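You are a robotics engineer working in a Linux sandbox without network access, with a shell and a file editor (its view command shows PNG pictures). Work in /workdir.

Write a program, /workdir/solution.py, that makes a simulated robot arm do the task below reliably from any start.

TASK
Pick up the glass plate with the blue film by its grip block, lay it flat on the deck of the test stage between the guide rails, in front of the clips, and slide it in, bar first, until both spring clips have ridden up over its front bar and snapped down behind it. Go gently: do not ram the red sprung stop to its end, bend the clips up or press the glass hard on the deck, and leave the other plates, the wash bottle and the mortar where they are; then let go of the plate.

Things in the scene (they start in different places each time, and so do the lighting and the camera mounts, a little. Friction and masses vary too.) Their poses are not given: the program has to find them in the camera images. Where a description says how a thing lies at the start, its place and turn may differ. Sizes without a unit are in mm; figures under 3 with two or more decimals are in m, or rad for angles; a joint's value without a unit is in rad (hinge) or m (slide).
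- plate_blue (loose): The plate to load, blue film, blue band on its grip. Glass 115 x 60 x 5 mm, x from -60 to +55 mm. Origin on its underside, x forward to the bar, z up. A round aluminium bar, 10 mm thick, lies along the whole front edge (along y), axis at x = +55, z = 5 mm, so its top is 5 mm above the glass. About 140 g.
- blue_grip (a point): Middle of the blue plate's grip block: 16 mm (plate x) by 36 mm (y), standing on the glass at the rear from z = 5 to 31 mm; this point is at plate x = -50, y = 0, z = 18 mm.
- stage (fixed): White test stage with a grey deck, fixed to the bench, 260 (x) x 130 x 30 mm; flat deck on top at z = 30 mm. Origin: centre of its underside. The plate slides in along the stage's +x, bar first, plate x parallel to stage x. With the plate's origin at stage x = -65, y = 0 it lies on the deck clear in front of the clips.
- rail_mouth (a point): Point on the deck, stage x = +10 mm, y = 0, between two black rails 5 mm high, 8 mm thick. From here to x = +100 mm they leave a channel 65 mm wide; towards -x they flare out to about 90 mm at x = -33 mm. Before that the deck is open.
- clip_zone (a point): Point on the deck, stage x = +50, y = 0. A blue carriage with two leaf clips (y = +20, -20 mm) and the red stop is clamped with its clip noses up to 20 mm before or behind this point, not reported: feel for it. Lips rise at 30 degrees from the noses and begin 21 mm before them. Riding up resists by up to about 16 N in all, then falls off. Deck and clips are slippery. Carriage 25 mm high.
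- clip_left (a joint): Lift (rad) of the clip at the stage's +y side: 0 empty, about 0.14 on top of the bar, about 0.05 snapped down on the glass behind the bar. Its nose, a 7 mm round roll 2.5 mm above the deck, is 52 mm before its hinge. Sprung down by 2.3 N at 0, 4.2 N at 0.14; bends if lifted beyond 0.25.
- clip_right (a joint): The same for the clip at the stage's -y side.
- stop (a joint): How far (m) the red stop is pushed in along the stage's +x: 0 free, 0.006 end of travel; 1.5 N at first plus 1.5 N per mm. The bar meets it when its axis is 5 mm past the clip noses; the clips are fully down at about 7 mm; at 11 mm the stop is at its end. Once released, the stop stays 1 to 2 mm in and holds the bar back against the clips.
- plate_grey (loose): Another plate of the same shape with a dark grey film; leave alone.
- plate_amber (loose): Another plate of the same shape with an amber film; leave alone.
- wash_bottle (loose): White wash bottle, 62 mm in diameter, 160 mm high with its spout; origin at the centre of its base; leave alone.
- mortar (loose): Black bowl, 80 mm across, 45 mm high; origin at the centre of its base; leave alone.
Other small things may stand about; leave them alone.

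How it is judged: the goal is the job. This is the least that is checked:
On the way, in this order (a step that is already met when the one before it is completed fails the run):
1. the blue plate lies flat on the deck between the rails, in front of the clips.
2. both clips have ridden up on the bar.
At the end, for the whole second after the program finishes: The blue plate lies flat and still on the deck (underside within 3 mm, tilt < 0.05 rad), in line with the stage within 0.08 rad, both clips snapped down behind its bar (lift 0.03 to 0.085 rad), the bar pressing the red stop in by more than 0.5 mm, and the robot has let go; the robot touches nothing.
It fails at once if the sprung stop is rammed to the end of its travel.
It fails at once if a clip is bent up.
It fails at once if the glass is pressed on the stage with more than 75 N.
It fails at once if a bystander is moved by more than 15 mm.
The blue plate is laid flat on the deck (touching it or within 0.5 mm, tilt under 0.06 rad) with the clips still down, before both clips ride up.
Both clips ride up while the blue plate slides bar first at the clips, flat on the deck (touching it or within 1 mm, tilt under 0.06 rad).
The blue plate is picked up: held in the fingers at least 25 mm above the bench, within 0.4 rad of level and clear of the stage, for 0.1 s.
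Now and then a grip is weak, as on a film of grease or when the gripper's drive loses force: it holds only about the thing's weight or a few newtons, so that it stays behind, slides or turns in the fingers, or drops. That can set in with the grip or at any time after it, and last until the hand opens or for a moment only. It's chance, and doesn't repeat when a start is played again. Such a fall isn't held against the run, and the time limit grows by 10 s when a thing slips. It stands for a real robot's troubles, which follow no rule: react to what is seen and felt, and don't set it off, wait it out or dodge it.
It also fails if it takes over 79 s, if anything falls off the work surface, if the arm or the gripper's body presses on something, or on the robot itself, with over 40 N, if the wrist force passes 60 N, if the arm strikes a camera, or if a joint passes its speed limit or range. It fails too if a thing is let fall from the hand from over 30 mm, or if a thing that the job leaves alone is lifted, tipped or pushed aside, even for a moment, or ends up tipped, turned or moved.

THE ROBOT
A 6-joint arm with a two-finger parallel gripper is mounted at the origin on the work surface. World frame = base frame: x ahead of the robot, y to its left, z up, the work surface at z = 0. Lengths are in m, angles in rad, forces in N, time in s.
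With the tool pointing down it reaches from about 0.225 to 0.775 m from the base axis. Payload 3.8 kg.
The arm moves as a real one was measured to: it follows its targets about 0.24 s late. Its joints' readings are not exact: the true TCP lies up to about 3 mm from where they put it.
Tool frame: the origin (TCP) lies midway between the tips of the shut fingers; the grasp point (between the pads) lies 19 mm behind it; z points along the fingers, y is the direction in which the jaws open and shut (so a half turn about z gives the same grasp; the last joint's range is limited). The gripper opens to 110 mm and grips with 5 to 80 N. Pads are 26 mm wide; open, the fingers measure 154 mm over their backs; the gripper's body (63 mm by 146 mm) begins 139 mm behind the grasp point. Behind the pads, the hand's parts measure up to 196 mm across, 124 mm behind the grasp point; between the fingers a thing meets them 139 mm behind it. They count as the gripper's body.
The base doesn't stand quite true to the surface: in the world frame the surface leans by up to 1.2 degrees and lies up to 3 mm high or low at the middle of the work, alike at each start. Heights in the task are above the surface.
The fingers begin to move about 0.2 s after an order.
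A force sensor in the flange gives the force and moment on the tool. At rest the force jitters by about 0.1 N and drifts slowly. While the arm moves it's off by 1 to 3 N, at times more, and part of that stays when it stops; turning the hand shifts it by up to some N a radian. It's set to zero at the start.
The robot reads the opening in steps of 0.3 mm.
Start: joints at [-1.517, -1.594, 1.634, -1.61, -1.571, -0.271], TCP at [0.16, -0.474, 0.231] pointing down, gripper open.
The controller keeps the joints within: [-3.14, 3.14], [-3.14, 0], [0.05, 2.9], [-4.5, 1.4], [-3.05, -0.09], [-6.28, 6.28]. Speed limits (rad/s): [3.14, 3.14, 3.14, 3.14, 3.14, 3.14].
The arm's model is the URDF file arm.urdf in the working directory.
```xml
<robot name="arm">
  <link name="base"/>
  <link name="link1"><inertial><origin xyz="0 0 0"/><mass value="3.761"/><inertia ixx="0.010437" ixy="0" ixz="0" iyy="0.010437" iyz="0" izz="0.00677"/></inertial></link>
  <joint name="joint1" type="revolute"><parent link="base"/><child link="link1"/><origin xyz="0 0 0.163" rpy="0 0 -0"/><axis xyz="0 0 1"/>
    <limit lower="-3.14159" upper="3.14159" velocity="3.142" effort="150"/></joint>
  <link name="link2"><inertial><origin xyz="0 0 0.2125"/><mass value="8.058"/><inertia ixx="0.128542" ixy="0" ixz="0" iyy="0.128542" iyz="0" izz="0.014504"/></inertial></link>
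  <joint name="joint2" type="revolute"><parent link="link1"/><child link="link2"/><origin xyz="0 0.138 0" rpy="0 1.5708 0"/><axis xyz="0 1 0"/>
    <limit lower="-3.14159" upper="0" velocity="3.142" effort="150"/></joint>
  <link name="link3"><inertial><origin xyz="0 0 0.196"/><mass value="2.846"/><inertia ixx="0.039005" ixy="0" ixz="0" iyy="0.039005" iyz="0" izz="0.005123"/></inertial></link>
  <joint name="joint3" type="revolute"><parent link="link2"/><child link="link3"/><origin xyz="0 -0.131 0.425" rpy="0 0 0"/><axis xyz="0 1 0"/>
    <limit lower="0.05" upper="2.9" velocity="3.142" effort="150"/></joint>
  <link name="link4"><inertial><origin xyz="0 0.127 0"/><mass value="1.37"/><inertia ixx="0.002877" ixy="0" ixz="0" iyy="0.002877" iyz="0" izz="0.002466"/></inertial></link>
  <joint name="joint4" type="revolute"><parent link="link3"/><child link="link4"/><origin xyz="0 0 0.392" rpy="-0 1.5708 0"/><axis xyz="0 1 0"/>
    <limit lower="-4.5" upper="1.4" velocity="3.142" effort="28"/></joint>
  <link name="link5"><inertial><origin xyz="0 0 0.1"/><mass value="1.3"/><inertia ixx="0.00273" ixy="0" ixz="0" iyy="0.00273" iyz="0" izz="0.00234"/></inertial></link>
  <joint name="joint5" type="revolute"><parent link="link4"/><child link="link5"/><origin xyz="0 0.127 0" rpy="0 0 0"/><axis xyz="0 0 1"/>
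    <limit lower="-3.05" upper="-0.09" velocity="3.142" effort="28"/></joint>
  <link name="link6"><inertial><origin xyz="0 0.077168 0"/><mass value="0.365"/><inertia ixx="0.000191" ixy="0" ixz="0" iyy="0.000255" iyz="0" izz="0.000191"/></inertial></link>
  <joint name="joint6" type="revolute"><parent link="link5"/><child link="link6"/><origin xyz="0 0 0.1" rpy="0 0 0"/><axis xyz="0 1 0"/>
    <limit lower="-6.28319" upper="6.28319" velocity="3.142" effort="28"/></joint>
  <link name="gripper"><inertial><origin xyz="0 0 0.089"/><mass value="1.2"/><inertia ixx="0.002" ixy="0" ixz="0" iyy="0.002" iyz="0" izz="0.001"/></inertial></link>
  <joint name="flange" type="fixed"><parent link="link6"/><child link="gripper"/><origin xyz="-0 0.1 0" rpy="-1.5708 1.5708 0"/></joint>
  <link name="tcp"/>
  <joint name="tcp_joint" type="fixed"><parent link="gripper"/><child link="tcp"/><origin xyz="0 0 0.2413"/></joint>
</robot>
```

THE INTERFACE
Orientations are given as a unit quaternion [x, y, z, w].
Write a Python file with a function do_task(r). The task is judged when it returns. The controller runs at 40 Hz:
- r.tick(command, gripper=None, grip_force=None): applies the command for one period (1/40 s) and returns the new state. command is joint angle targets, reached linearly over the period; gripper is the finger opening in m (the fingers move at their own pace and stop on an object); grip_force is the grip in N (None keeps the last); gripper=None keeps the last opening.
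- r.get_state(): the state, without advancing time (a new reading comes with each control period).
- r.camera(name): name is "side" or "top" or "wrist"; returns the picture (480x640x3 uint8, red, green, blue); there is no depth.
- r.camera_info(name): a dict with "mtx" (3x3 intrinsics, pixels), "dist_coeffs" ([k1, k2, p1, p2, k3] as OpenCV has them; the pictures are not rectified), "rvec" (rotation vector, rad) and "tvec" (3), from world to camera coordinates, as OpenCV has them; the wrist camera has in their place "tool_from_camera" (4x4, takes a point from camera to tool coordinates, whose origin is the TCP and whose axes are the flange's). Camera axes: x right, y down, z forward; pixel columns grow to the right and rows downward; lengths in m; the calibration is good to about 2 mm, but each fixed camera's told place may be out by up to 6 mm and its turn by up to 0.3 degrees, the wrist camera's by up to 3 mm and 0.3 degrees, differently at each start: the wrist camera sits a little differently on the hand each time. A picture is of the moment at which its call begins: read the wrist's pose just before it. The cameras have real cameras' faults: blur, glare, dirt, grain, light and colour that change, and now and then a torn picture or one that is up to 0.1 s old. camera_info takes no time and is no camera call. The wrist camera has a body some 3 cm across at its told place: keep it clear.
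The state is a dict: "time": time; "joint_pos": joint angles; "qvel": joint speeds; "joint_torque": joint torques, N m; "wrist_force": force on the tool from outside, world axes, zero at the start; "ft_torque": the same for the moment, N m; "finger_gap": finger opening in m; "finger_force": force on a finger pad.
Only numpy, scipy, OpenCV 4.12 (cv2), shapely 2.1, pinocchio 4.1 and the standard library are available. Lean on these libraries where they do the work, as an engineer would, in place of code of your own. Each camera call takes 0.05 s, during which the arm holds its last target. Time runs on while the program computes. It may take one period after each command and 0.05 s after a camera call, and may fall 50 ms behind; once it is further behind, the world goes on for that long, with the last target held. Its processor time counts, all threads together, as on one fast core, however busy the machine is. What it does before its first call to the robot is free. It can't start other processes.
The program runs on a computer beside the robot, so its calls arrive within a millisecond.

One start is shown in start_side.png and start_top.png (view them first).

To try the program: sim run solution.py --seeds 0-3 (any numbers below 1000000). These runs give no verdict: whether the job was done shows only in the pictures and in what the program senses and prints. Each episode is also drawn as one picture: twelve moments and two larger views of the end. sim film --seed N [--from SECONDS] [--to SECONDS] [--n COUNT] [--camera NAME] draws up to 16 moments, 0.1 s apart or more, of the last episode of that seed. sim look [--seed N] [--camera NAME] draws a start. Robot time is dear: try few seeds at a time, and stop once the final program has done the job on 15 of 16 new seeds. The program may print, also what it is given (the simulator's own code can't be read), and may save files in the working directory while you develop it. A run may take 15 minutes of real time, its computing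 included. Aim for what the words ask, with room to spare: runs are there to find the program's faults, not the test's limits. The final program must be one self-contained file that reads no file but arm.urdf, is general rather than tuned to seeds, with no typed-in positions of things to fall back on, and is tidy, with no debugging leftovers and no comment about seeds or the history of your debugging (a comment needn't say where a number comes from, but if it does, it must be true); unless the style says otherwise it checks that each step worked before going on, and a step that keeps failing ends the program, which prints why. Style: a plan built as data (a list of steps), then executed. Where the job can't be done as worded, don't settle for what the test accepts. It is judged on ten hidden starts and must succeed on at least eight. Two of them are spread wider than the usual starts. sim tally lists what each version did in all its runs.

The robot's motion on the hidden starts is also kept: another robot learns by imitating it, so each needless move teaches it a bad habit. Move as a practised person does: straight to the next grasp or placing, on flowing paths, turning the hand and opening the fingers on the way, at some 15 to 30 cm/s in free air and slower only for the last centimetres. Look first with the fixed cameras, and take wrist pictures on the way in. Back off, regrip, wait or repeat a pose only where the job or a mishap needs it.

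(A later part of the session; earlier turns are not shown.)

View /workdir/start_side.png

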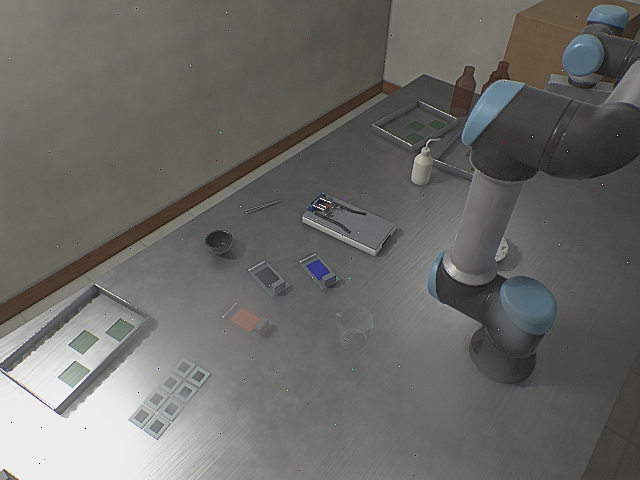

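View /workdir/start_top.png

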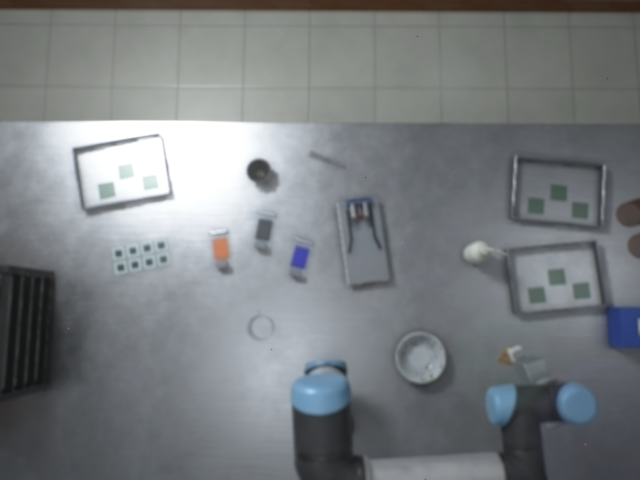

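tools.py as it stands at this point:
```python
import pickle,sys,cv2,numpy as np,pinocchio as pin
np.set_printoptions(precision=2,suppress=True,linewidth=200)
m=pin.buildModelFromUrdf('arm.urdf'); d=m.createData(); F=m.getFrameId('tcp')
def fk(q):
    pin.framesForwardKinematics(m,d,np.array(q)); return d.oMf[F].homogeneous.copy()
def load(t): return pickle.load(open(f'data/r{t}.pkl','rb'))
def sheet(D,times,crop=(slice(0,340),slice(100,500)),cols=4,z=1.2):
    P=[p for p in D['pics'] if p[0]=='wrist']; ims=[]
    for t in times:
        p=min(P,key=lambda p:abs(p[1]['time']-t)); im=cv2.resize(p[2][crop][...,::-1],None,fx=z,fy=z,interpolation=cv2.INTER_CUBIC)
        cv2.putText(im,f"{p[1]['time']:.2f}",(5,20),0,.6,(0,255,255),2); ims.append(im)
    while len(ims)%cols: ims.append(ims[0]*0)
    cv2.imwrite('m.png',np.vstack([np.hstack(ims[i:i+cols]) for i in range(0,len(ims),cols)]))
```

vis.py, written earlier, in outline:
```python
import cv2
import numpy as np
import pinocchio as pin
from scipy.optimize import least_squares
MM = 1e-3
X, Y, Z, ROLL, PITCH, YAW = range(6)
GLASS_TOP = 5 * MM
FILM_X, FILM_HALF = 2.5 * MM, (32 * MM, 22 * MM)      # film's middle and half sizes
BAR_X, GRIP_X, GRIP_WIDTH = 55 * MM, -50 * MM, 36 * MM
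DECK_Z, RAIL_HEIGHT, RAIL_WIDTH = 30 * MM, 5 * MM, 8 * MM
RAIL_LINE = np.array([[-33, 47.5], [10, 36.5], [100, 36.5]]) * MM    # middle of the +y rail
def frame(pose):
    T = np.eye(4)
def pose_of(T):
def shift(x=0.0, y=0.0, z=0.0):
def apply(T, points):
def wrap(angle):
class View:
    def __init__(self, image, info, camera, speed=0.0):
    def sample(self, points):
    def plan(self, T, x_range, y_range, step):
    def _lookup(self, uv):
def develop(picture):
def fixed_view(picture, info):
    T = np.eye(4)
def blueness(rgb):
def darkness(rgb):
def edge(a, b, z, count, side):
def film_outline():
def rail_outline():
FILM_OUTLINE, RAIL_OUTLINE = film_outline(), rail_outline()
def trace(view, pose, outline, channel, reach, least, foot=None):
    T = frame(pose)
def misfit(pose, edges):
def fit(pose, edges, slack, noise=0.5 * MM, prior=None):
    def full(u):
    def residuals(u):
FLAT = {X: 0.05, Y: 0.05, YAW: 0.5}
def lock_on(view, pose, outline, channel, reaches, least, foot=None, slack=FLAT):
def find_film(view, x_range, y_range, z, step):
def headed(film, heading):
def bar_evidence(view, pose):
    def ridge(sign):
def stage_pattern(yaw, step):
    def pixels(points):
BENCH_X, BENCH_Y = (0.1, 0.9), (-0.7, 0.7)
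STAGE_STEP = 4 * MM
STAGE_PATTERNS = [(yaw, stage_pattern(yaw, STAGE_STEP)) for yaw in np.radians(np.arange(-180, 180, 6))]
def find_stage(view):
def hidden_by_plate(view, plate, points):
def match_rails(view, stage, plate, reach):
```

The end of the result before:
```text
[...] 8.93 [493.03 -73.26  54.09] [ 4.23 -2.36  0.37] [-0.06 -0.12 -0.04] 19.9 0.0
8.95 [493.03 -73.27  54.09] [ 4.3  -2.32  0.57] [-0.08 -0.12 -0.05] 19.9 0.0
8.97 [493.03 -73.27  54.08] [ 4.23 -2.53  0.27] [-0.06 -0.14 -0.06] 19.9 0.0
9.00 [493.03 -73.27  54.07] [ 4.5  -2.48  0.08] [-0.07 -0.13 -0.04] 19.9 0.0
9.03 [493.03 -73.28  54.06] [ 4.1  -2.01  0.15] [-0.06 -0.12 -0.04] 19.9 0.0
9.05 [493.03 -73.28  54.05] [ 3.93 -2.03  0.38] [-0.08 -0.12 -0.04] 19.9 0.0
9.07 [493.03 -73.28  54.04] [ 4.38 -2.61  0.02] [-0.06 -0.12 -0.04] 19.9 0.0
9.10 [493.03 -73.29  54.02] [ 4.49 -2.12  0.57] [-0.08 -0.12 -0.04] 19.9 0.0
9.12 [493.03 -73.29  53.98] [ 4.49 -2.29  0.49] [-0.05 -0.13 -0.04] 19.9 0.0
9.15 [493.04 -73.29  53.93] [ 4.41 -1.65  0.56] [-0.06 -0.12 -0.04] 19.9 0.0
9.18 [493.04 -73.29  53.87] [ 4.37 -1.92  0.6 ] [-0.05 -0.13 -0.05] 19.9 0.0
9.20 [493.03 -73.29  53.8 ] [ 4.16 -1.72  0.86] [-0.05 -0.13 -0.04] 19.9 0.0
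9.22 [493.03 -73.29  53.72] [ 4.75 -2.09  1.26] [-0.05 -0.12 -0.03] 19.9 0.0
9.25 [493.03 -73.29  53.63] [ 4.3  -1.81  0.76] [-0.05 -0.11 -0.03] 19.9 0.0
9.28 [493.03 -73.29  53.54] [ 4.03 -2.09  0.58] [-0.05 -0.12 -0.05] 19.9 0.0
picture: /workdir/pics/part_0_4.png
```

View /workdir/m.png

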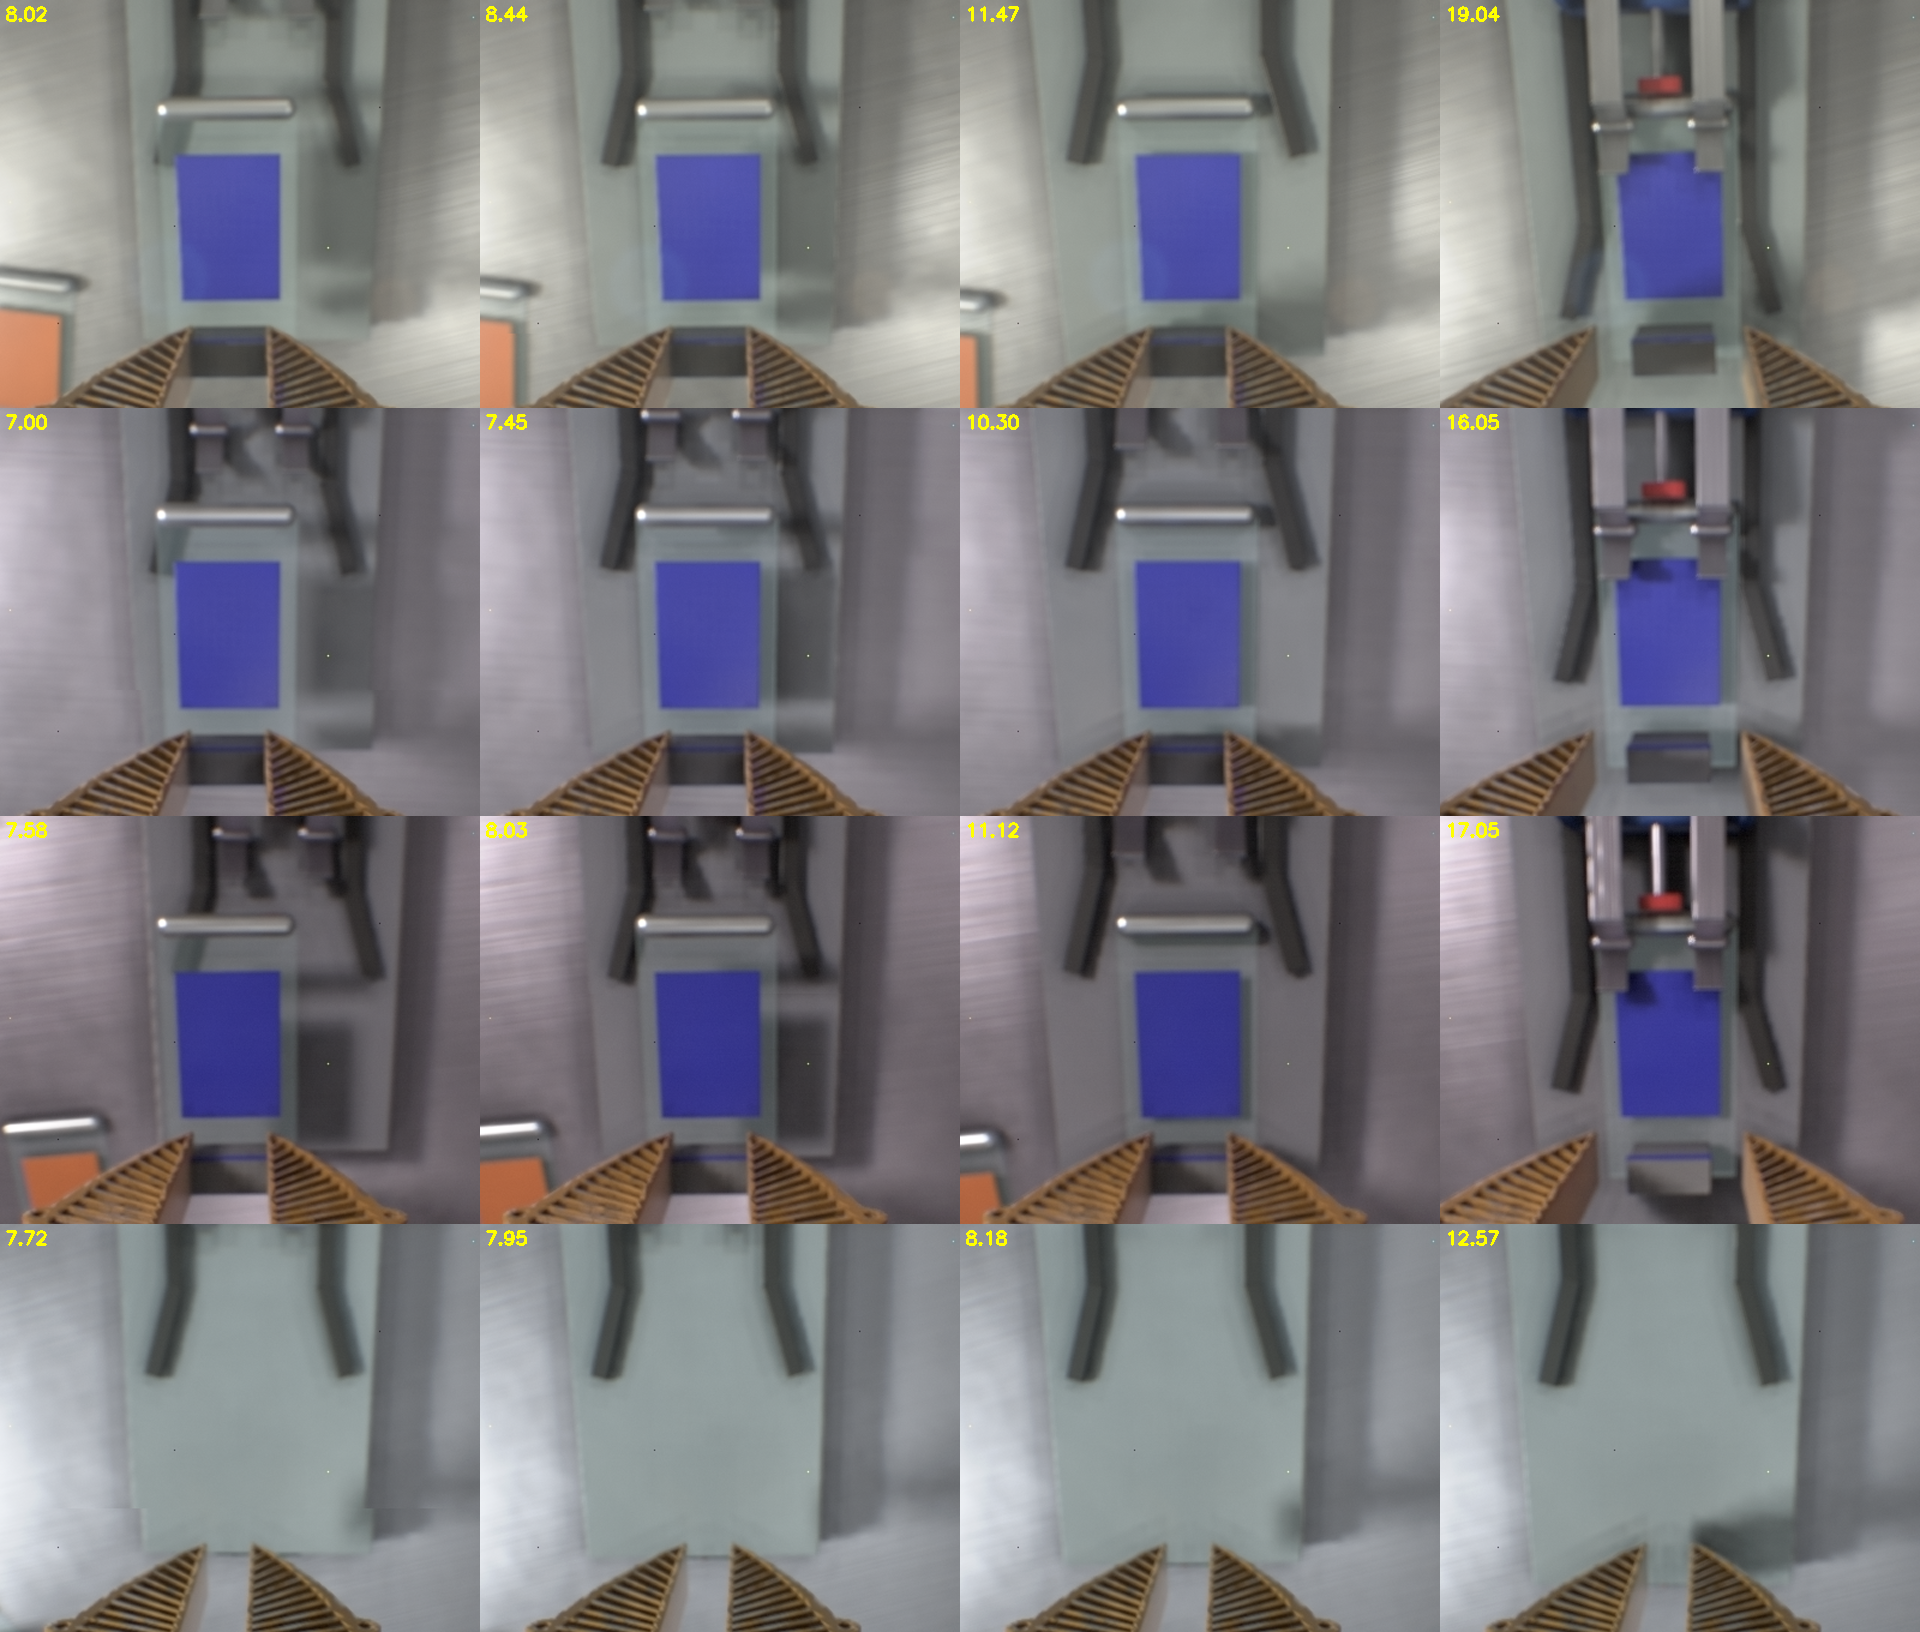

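```bash
cd /workdir; python -c "
from tools import *
from vis import *
D=load(21115)
for s,c,g in D['log']:
  if 5.0<s['time']<7.0: print('%.2f'%s['time'],fk(s['joint_pos'])[:3,3]*1e3,s['wrist_force'],s['ft_torque'],'%.1f %.1f'%(s['finger_gap']*1e3,s['finger_force']))
o=[]
for t,tt in ((1759,11.47),(20462,10.3),(21002,11.12),(21115,12.57)):
  D=load(t); p=min([p for p in D['pics'] if p[0]=='wrist'],key=lambda p:abs(p[1]['time']-tt)); i=D['info']['wrist']
  v=View(develop(p[2]),i,fk(p[1]['joint_pos'])@i['tool_from_camera']); st=D['dbg']['stage'].copy(); st[2]=fk(p[1]['joint_pos'])[2,3]-.041
  im=np.nan_to_num(v.plan(frame(st)@shift(z=.035),(-.06,.04),(-.075,.075),.0002)); im=np.clip(im*170,0,255).astype(np.uint8)[...,::-1].copy()
  for r in RAIL_OUTLINE: cv2.circle(im,(int((r[0]+.06)/.0002),int((r[1]+.075)/.0002)),2,(0,255,255),-1)
  o.append(im)
cv2.imwrite('m2.png',np.hstack(o))
sheet(load(21115),[5.4,5.6,5.85,6.05,6.3,6.5,6.7,6.95],crop=(slice(0,480),slice(0,640)),z=.7)
"; sim film --seed 4 --from 5.4 --to 7.2 --n 12
```

View /workdir/m.png

View /workdir/m2.png

```text
5.03 [502.93 278.67  11.35] [ 6.73 -0.03  0.01] [ 0.01 -0.2  -0.06] 65.9 0.0
5.05 [502.93 278.67  11.3 ] [ 6.87 -0.37 -0.01] [ 0.   -0.19 -0.07] 65.9 0.0
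5.08 [502.94 278.67  11.25] [ 6.64 -0.22  0.09] [-0.   -0.19 -0.07] 65.9 0.0
5.10 [502.94 278.67  11.22] [ 6.63 -0.05 -0.08] [ 0.01 -0.19 -0.07] 65.9 0.0
5.12 [502.94 278.67  11.18] [ 6.56 -0.01 -0.1 ] [-0.01 -0.19 -0.07] 65.9 0.0
5.15 [502.94 278.68  11.16] [6.47 0.19 0.06] [ 0.   -0.18 -0.05] 65.9 0.0
5.17 [502.93 278.67  11.14] [6.7  0.05 0.12] [ 0.01 -0.18 -0.06] 65.9 0.0
5.20 [502.94 278.67  11.12] [ 6.72 -0.22  0.17] [ 0.01 -0.17 -0.06] 62.9 0.0
5.22 [502.94 278.67  11.11] [ 7.01 -0.09  0.15] [-0.   -0.18 -0.06] 57.1 0.0
5.25 [502.94 278.67  11.09] [ 6.66 -0.12  0.05] [-0.02 -0.18 -0.05] 48.9 0.0
5.28 [502.94 278.67  11.09] [ 6.61 -0.27  0.16] [-0.01 -0.19 -0.06] 40.1 0.0
5.30 [502.94 278.68  11.08] [ 6.9  -0.67  0.2 ] [-0.12 -0.21 -0.06] 33.3 50.8
5.33 [502.94 278.68  11.08] [ 6.63 -0.09  0.37] [ 0.01 -0.12 -0.07] 33.3 50.0
5.35 [502.94 278.68  11.08] [ 6.77 -0.48  0.6 ] [ 0.01 -0.13 -0.06] 33.3 50.0
5.38 [502.94 278.68  11.08] [ 6.49 -0.13  0.57] [-0.01 -0.11 -0.08] 33.3 50.0
5.40 [502.94 278.68  11.08] [ 6.57 -0.17  0.47] [ 0.   -0.11 -0.06] 33.3 50.0
5.47 [502.94 278.68  11.08] [ 6.93 -0.47  0.29] [-0.01 -0.1  -0.07] 33.3 50.0
5.55 [502.95 278.68  11.07] [ 6.56 -0.43  0.61] [-0.02 -0.14 -0.07] 33.9 14.0
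5.58 [502.94 278.68  11.07] [ 6.68 -0.57  0.09] [-0.02 -0.17 -0.07] 33.9 13.1
5.60 [502.94 278.67  11.09] [6.83 0.23 0.05] [ 0.02 -0.22 -0.04] 33.9 12.8
5.62 [502.92 278.66  11.15] [ 6.93 -0.06 -1.05] [ 0.   -0.23 -0.06] 33.9 12.7
5.65 [502.84 278.64  11.27] [ 6.96 -0.42 -1.66] [-0.   -0.21 -0.07] 33.9 12.7
5.67 [502.81 278.64  11.54] [ 6.73 -0.57 -0.86] [ 0.01 -0.21 -0.09] 33.9 12.7
5.70 [502.79 278.63  11.97] [ 7.14 -0.54 -1.12] [ 0.01 -0.22 -0.07] 33.9 12.7
5.78 [502.74 278.61  14.55] [ 6.05 -0.82 -1.44] [-0.02 -0.16 -0.06] 33.6 12.7
5.80 [502.79 278.63  15.73] [ 6.76 -0.77 -1.25] [-0.01 -0.22 -0.07] 33.6 12.7
5.83 [502.79 278.62  17.07] [ 7.   -1.08 -2.12] [ 0.   -0.25 -0.06] 33.6 12.7
5.85 [502.7  278.6   18.83] [ 6.44 -0.99 -2.54] [-0.02 -0.2  -0.07] 33.3 12.7
5.88 [502.68 278.59  21.07] [ 6.16 -0.78 -2.33] [-0.01 -0.19 -0.05] 33.3 12.7
5.90 [502.71 278.59  23.74] [ 5.86 -0.56 -2.05] [ 0.01 -0.18 -0.06] 32.6 12.6
5.92 [502.78 278.62  26.72] [ 6.12 -1.49 -2.69] [-0.02 -0.2  -0.05] 31.6 12.6
6.00 [503.1  278.69  36.89] [ 6.45 -0.97 -0.64] [-0.03 -0.19 -0.07] 23.1 0.0
6.03 [503.24 278.69  40.26] [ 6.93 -0.62 -0.03] [-0.01 -0.24 -0.06] 21.8 0.0
6.05 [503.29 278.64  43.48] [ 7.43 -0.39 -0.94] [ 0.03 -0.21 -0.07] 21.2 0.0
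6.08 [503.25 278.43  46.72] [ 6.76 -1.04 -0.73] [ 0.01 -0.16 -0.08] 20.5 0.0
6.10 [503.24 278.09  50.02] [ 6.29 -0.01 -0.3 ] [ 0.03 -0.17 -0.08] 20.2 0.0
6.12 [503.27 277.59  53.26] [ 6.   -0.59 -0.52] [ 0.05 -0.17 -0.05] 20.2 0.0
6.15 [503.29 276.88  56.35] [ 6.95 -0.35 -0.86] [ 0.05 -0.18 -0.07] 20.2 0.0
6.22 [503.25 273.25  64.07] [6.94 0.02 0.98] [ 0.   -0.18 -0.06] 19.9 0.0
6.25 [503.21 271.73  66.06] [ 6.44 -0.4   1.13] [-0.   -0.2  -0.08] 19.9 0.0
6.28 [503.15 270.    67.76] [6.19 0.66 0.12] [ 0.27 -0.17 -0.06] 19.9 0.0
6.30 [503.08 267.7   69.22] [5.59 0.46 0.91] [ 0.22 -0.15 -0.06] 19.9 0.0
6.33 [502.93 264.77  70.37] [ 6.24 -0.03 -0.13] [ 0.17 -0.17 -0.08] 19.9 0.0
6.35 [502.88 261.37  71.41] [ 5.43 -0.36  0.35] [ 0.14 -0.17 -0.06] 19.9 0.0
6.38 [502.82 257.51  72.27] [ 6.55  0.49 -0.02] [ 0.15 -0.19 -0.06] 19.9 0.0
6.45 [502.61 243.87  74.06] [ 6.95 -0.33 -0.72] [-0.07 -0.19 -0.05] 19.9 0.0
6.47 [502.55 239.2   74.46] [ 6.12 -1.99 -0.4 ] [-0.14 -0.2  -0.06] 19.9 0.0
6.50 [502.43 234.52  74.79] [6.05 1.43 0.34] [ 0.31 -0.14 -0.05] 19.9 0.0
6.53 [502.34 229.28  75.06] [6.85 1.28 0.35] [ 0.23 -0.17 -0.06] 19.9 0.0
6.55 [502.27 223.5   75.3 ] [6.97 0.33 0.34] [ 0.13 -0.17 -0.06] 19.9 0.0
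6.58 [502.19 217.39  75.47] [ 6.07  0.29 -1.19] [ 0.07 -0.16 -0.05] 19.9 0.0
6.60 [502.1  211.05  75.62] [6.69 0.17 0.14] [ 0.04 -0.18 -0.06] 19.9 0.0
6.67 [501.79 191.52  75.92] [ 6.85 -2.16 -0.38] [-0.2  -0.2  -0.07] 19.9 0.0
6.70 [501.64 185.41  75.97] [ 6.42 -2.8  -0.63] [-0.26 -0.18 -0.08] 19.9 0.0
6.72 [501.49 179.51  76.03] [ 5.28  1.42 -0.16] [ 0.23 -0.14 -0.06] 19.9 0.0
6.75 [501.35 173.25  76.08] [5.78 0.35 0.36] [ 0.13 -0.18 -0.07] 19.9 0.0
6.78 [501.21 166.63  76.11] [ 5.11  0.02 -0.78] [ 0.06 -0.15 -0.05] 19.9 0.0
6.80 [501.08 159.82  76.13] [ 5.44  0.53 -0.58] [ 0.01 -0.17 -0.06] 19.9 0.0
6.83 [500.95 152.92  76.16] [ 5.62 -0.27  0.79] [ 0.01 -0.18 -0.05] 19.9 0.0
6.90 [500.48 132.23  76.17] [ 6.53 -1.5   0.51] [-0.23 -0.19 -0.04] 19.9 0.0
6.92 [500.3  125.87  76.17] [ 5.98 -1.8   0.35] [-0.27 -0.15 -0.05] 19.9 0.0
6.95 [500.1  119.76  76.17] [5.67 1.31 1.08] [ 0.22 -0.11 -0.03] 19.9 0.0
6.97 [499.93 113.34  76.18] [ 6.73 -1.   -0.02] [ 0.09 -0.16 -0.05] 19.9 0.0
picture: /workdir/pics/part_1_4.png
```

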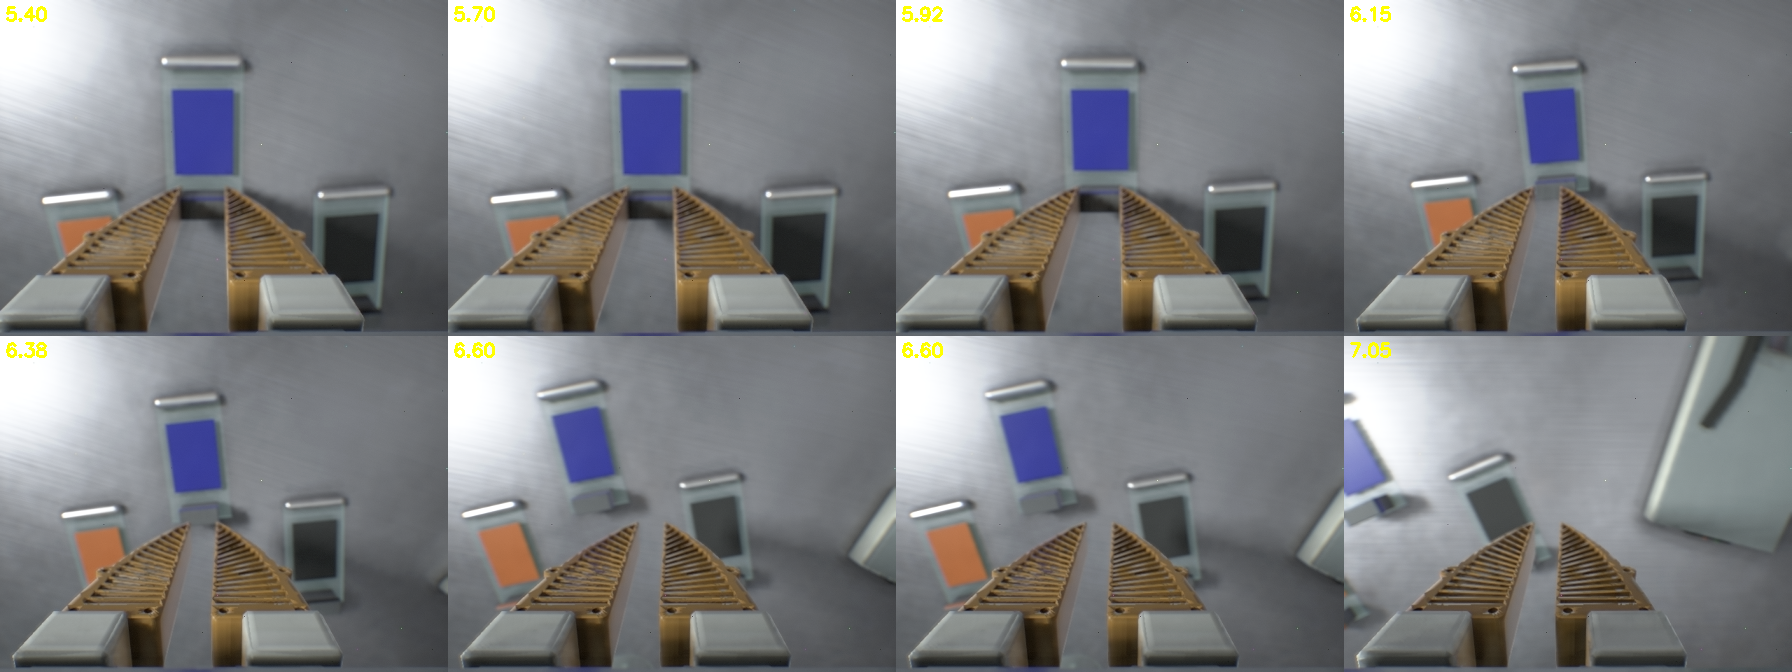

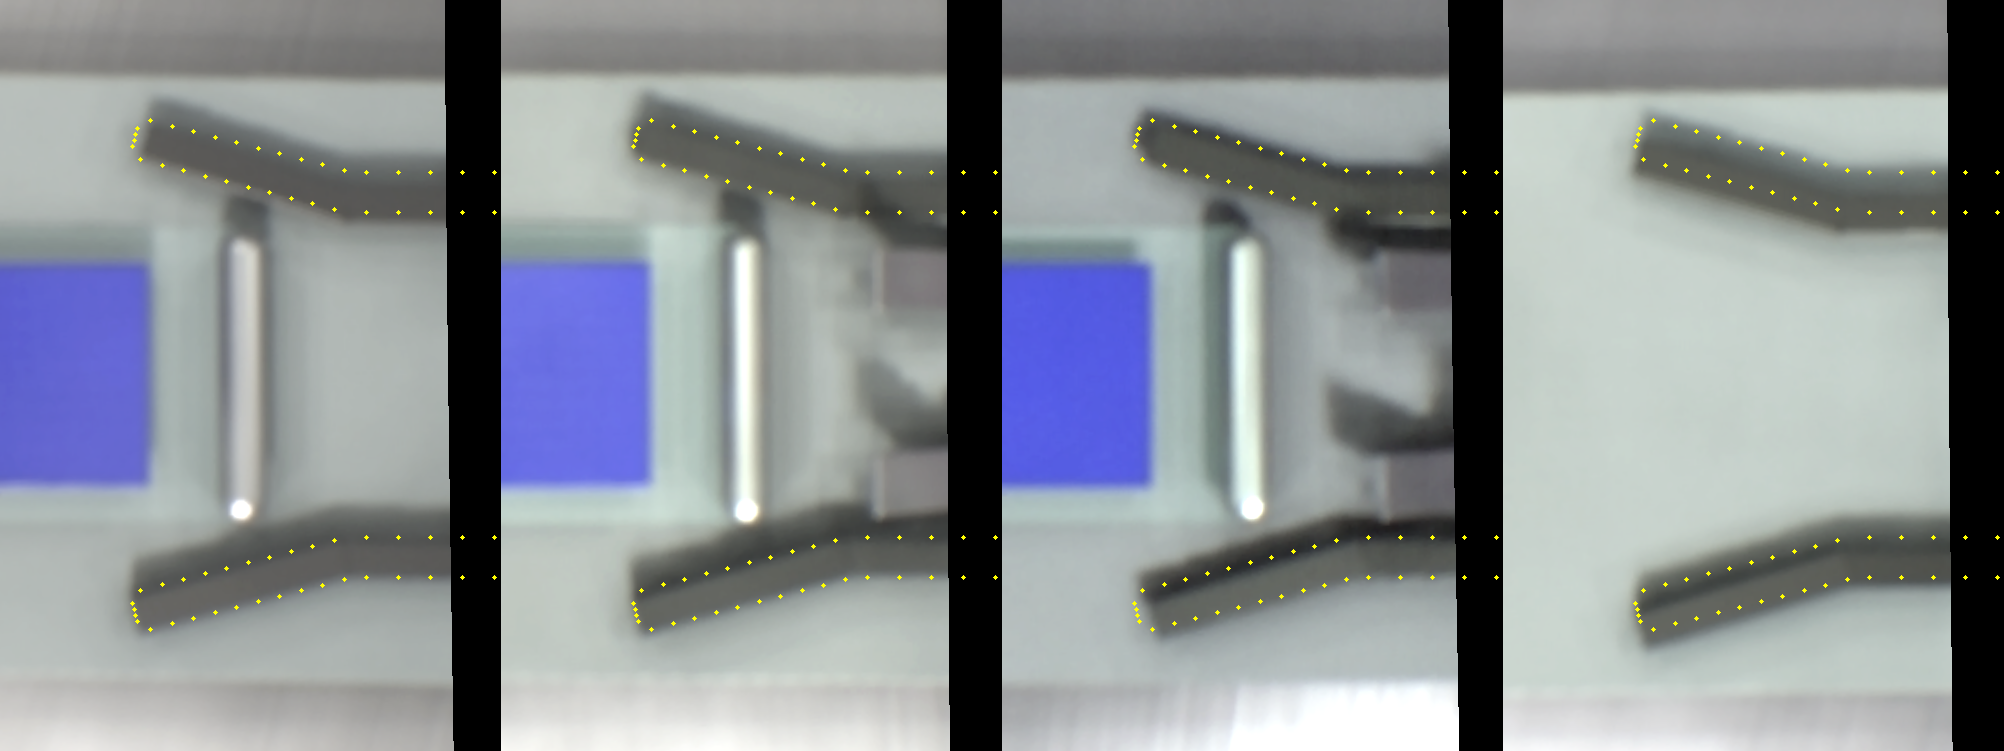

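```bash
cd /workdir; cat >> tools.py <<'E'
def plot(series,size=(900,330)):
    W,H=size; im=np.full((H,W,3),255,np.uint8); x0,x1,y0,y1=series['lim']
    px=lambda x,y:np.c_[(np.asarray(x)-x0)/(x1-x0)*W,H-(np.asarray(y)-y0)/(y1-y0)*H].astype(np.int32)
    for x in np.arange(np.ceil(x0/5)*5,x1,5): cv2.polylines(im,[px([x,x],[y0,y1])],0,(220,220,220)); cv2.putText(im,'%d'%x,tuple(map(int,px([x],[y0])[0]+[0,-3])),0,.4,(0,0,0))
    for y in np.arange(np.ceil(y0/5)*5,y1,5): cv2.polylines(im,[px([x0,x1],[y,y])],0,(220,220,220) if y else (100,100,100)); cv2.putText(im,'%d'%y,tuple(map(int,px([x0],[y])[0])),0,.4,(0,0,0))
    for (x,y),c in zip(series['d'],[(0,0,255),(0,160,0),(255,0,0),(0,0,0),(200,0,200),(0,160,200)]): cv2.polylines(im,[px(x,y)],0,c,1,cv2.LINE_AA)
    cv2.putText(im,str(series.get('t','')),(40,15),0,.5,(0,0,0))
    return im
E
python -c "
from tools import *
from vis import frame
o=[]
for t,t0,t1 in ((1759,9.2,18.5),(20462,8,15.5),(21002,8.6,16.5)):
  D=load(t); S=np.linalg.inv(frame(D['dbg']['stage'])); f0=D['dbg']['f0']
  L=[l for l in D['log'] if t0<l[0]['time']<t1]
  P=np.array([(S@fk(s['joint_pos']))[:3,3]*1e3+[105,0,0] for s,c,g in L]); f=np.array([S[:3,:3]@(s['wrist_force']-f0) for s,c,g in L]); q=np.array([S[:3,:3]@s['ft_torque'] for s,c,g in L]); q-=q[0]; T=np.array([l[0]['time'] for l in L])
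  k=T<t0+2.4
  a=plot(dict(lim=(-15,70,-6,16),d=[(P[:,0],-f[:,0]),(P[:,0],f[:,1]),(P[:,0],f[:,2]),(P[:,0],(P[:,2]-P[-1,2])*3),(P[:,0],q[:,1]/.24)]),(1300,400))
  z=P[k,2]-P[k,2].min()
  b=plot(dict(lim=(-1,8,-6,16),d=[(z,-f[k,0]),(z,f[k,1]),(z,f[k,2]),(z,q[k,1]*10)]),(400,400)); o.append(np.hstack([a,b]))
cv2.imwrite('m.png',np.vstack(o))
"
```

View /workdir/m.png

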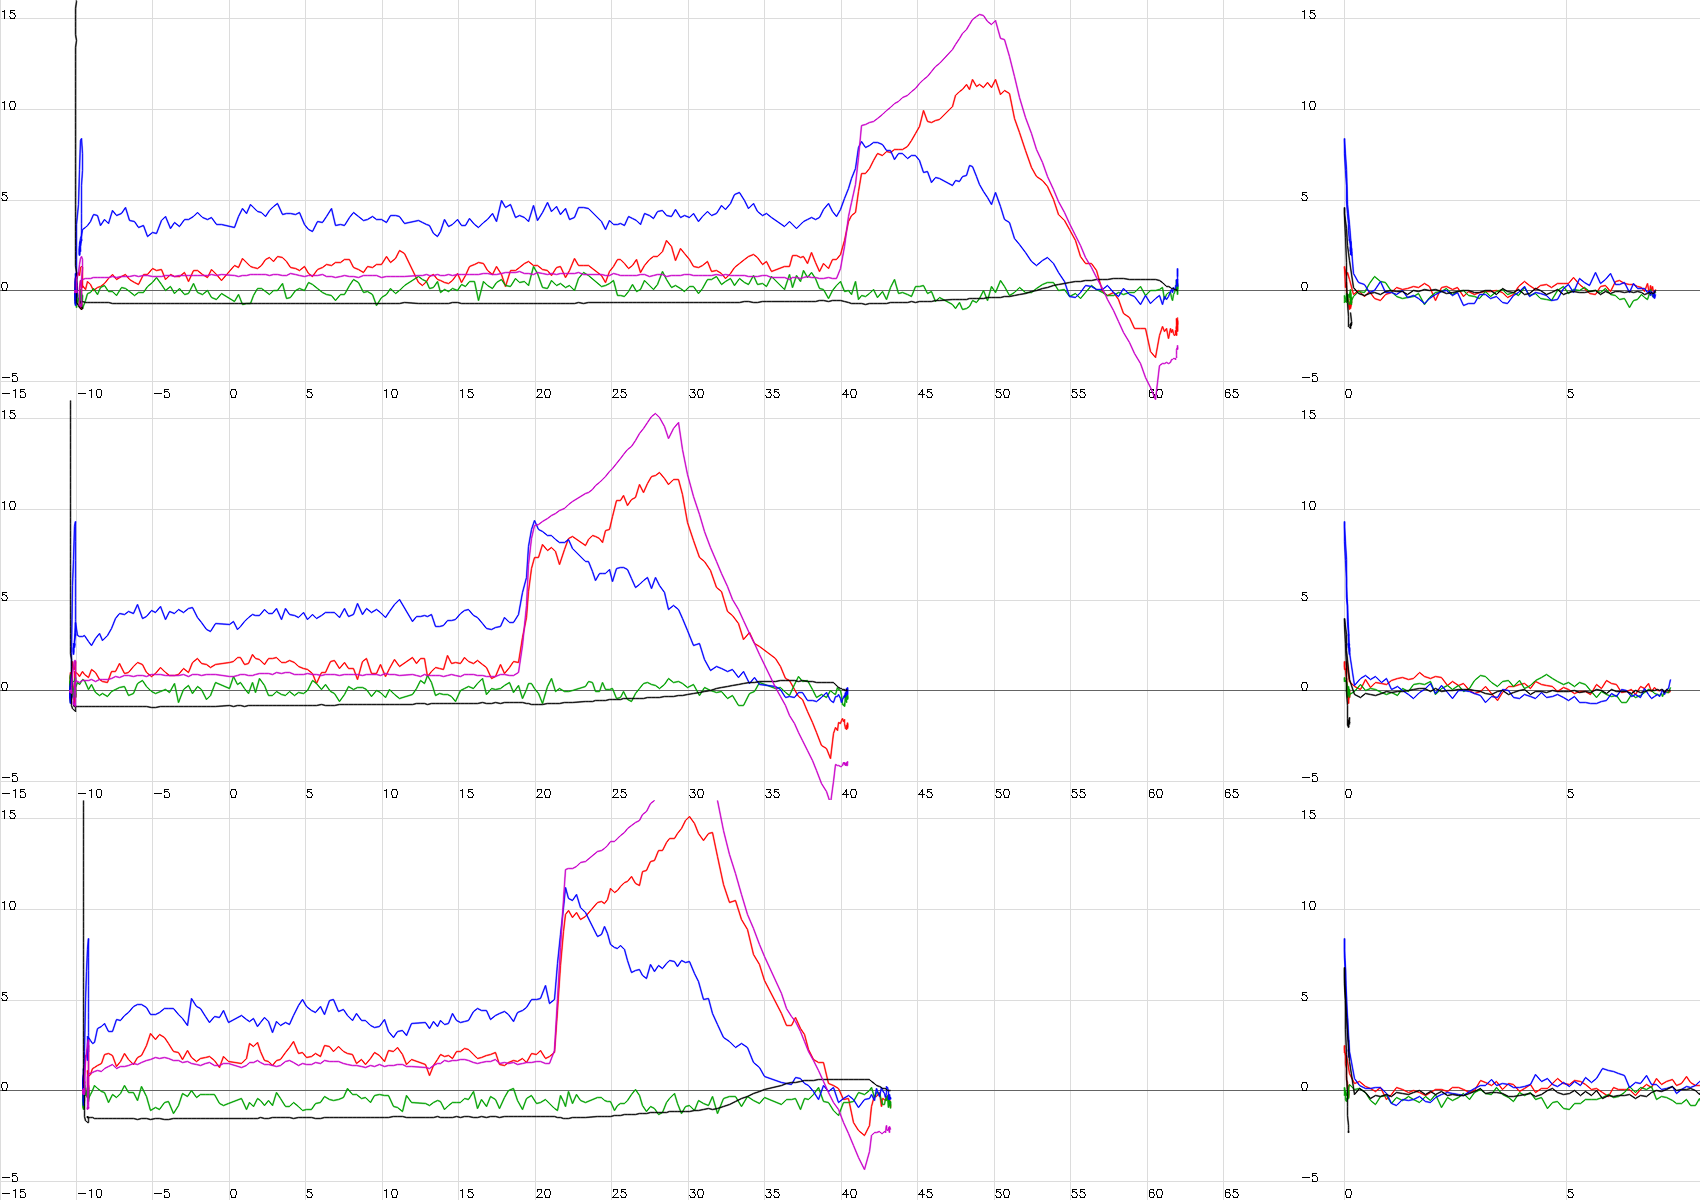

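```bash
cd /workdir; cat > an4.py <<'E'
from tools import *
from vis import *
HF=np.diag([-1.,1,-1,1])
for t,s0 in ((1759,40.1),(20462,19.1),(21002,21.2),(37479,17.3)):
  D=load(t); i=D['info']['wrist']; held=D['dbg']['held']; S=np.linalg.inv(frame(D['dbg']['stage']))
  for n,s,im in D['pics']:
    T=fk(s['joint_pos'])
    if n!='wrist' or s['time']<5.3 or T[2,3]>.05: continue
    v=View(develop(im),i,HF@i['tool_from_camera'])
    p,e=lock_on(v,held,FILM_OUTLINE,blueness,(3*MM,2*MM),.02); r=misfit(p,e)*1e3
    ex=np.median(r[e[:,3]>.5])+np.median(r[e[:,3]<-.5]); ey=np.median(r[e[:,4]>.5])+np.median(r[e[:,4]<-.5])
    rgb=np.nan_to_num(v.plan(frame(p)@shift(z=.01),(.05,.11),(-.02,.02),.0005)); red=rgb[...,0]-np.maximum(rgb[...,1],rgb[...,2])
    m=red>max(red.max()/2,.1); o=''
    if m.sum()>50:
      a=np.argwhere(m)*.5; bar=(S@T@HF@frame(p))[0,3]*1e3+55
      o='red %.2f n%d x %.1f rear %.1f y %.1f bar-s0 %.1f  stop-s0 %.1f'%(red.max(),m.sum(),a[:,1].mean()+50,np.percentile(a[:,1],3)+50,a[:,0].mean()-20,bar-s0,bar-55+a[:,1].mean()+50-s0)
    print(t,'%.2f'%s['time'],'size %.2f %.2f'%(64+ex,44+ey),o)
import glob
D=pickle.load(open(sorted(glob.glob('data/t*.pkl'))[1],'rb')); o=[]
for z in (0,.06,.08):
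  for k in (0,1,-1):
    c,_,T,im=D['pics'][k]; i=D['info'][c]; v=fixed_view(im,i) if c!='wrist' else View(develop(im),i,T@i['tool_from_camera'])
    o.append(np.clip(np.nan_to_num(v.plan(shift(z=z),(.2,.45),(.05,.3),.001)-.4)*220,0,255).astype(np.uint8))
cv2.imwrite('m.png',np.vstack([np.hstack(o[i:i+3]) for i in (0,3,6)]))
E
python an4.py
```

View /workdir/m.png

```text
1759 5.47 size 64.13 44.73 
1759 5.54 size 64.15 44.70 
1759 5.77 size 64.12 44.71 
1759 5.99 size 64.00 44.62 
1759 11.47 size 64.13 44.57 
1759 12.52 size 64.13 44.54 
1759 13.57 size 64.13 44.53 
1759 14.62 size 64.17 44.53 
1759 15.67 size 64.11 44.53 red 0.69 n305 x 86.0 rear 83.1 y 0.4 bar-s0 -4.7  stop-s0 26.2
1759 16.72 size 64.11 44.59 red 0.62 n307 x 75.4 rear 73.0 y 0.4 bar-s0 6.2  stop-s0 26.7
1759 18.34 size 63.98 44.57 red 0.65 n294 x 61.2 rear 58.5 y 0.5 bar-s0 21.8  stop-s0 28.0
1759 19.04 size 63.95 44.52 red 0.66 n299 x 61.1 rear 58.5 y 0.3 bar-s0 22.4  stop-s0 28.6
20462 5.42 size 64.32 44.74 
20462 10.30 size 64.55 45.02 
20462 11.35 size 64.55 45.02 
20462 12.40 size 64.58 45.02 red 0.88 n337 x 89.8 rear 87.0 y -0.1 bar-s0 -7.8  stop-s0 27.0
20462 13.45 size 64.57 45.08 red 0.86 n330 x 78.8 rear 76.0 y -0.1 bar-s0 3.5  stop-s0 27.3
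20462 14.50 size 64.49 44.97 red 0.64 n384 x 66.6 rear 64.0 y 0.8 bar-s0 15.5  stop-s0 27.2
20462 15.35 size 64.50 45.01 red 0.85 n316 x 61.6 rear 59.0 y -0.6 bar-s0 21.4  stop-s0 28.0
20462 16.05 size 64.45 44.97 red 0.88 n284 x 61.8 rear 59.2 y -1.1 bar-s0 22.3  stop-s0 29.1
21002 5.47 size 64.38 44.96 
21002 5.55 size 64.40 44.92 
21002 5.78 size 64.32 44.81 
21002 6.00 size 64.39 44.84 
21002 11.12 size 64.31 44.81 
21002 12.18 size 64.41 44.87 
21002 13.22 size 64.40 44.88 red 0.93 n315 x 91.0 rear 88.5 y 0.6 bar-s0 -9.9  stop-s0 26.1
21002 14.28 size 64.39 44.87 red 0.93 n322 x 80.0 rear 77.5 y 0.3 bar-s0 1.4  stop-s0 26.5
21002 15.32 size 64.39 44.78 red 0.90 n282 x 68.4 rear 65.5 y -0.8 bar-s0 13.2  stop-s0 26.5
21002 16.35 size 64.22 44.70 red 0.92 n299 x 61.7 rear 59.0 y -0.0 bar-s0 21.3  stop-s0 28.0
21002 17.05 size 64.23 44.67 red 0.93 n299 x 61.6 rear 59.0 y -0.0 bar-s0 21.7  stop-s0 28.3
37479 5.75 size 64.45 44.50 
37479 5.83 size 64.53 44.57 
37479 6.05 size 64.46 44.52 
37479 6.28 size 64.58 44.59 
37479 11.30 size 64.73 45.15 red 0.21 n466 x 56.7 rear 55.5 y 0.6 bar-s0 -26.3  stop-s0 -24.6
37479 12.35 size 64.77 45.15 red 0.20 n479 x 56.7 rear 55.5 y 0.4 bar-s0 -17.0  stop-s0 -15.2
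37479 13.40 size 64.76 45.16 red 0.19 n487 x 56.8 rear 55.5 y 0.0 bar-s0 -4.9  stop-s0 -3.1
37479 14.45 size 64.84 45.19 red 0.95 n378 x 85.7 rear 83.0 y -10.9 bar-s0 6.7  stop-s0 37.4
37479 15.50 size 64.68 45.10 red 0.90 n341 x 74.7 rear 72.0 y -12.8 bar-s0 17.8  stop-s0 37.4
37479 17.10 size 64.70 45.12 red 0.78 n315 x 61.3 rear 58.5 y -13.4 bar-s0 32.1  stop-s0 38.5
37479 17.80 size 64.21 44.72 red 0.96 n341 x 61.2 rear 58.5 y -12.7 bar-s0 32.2  stop-s0 38.5
```

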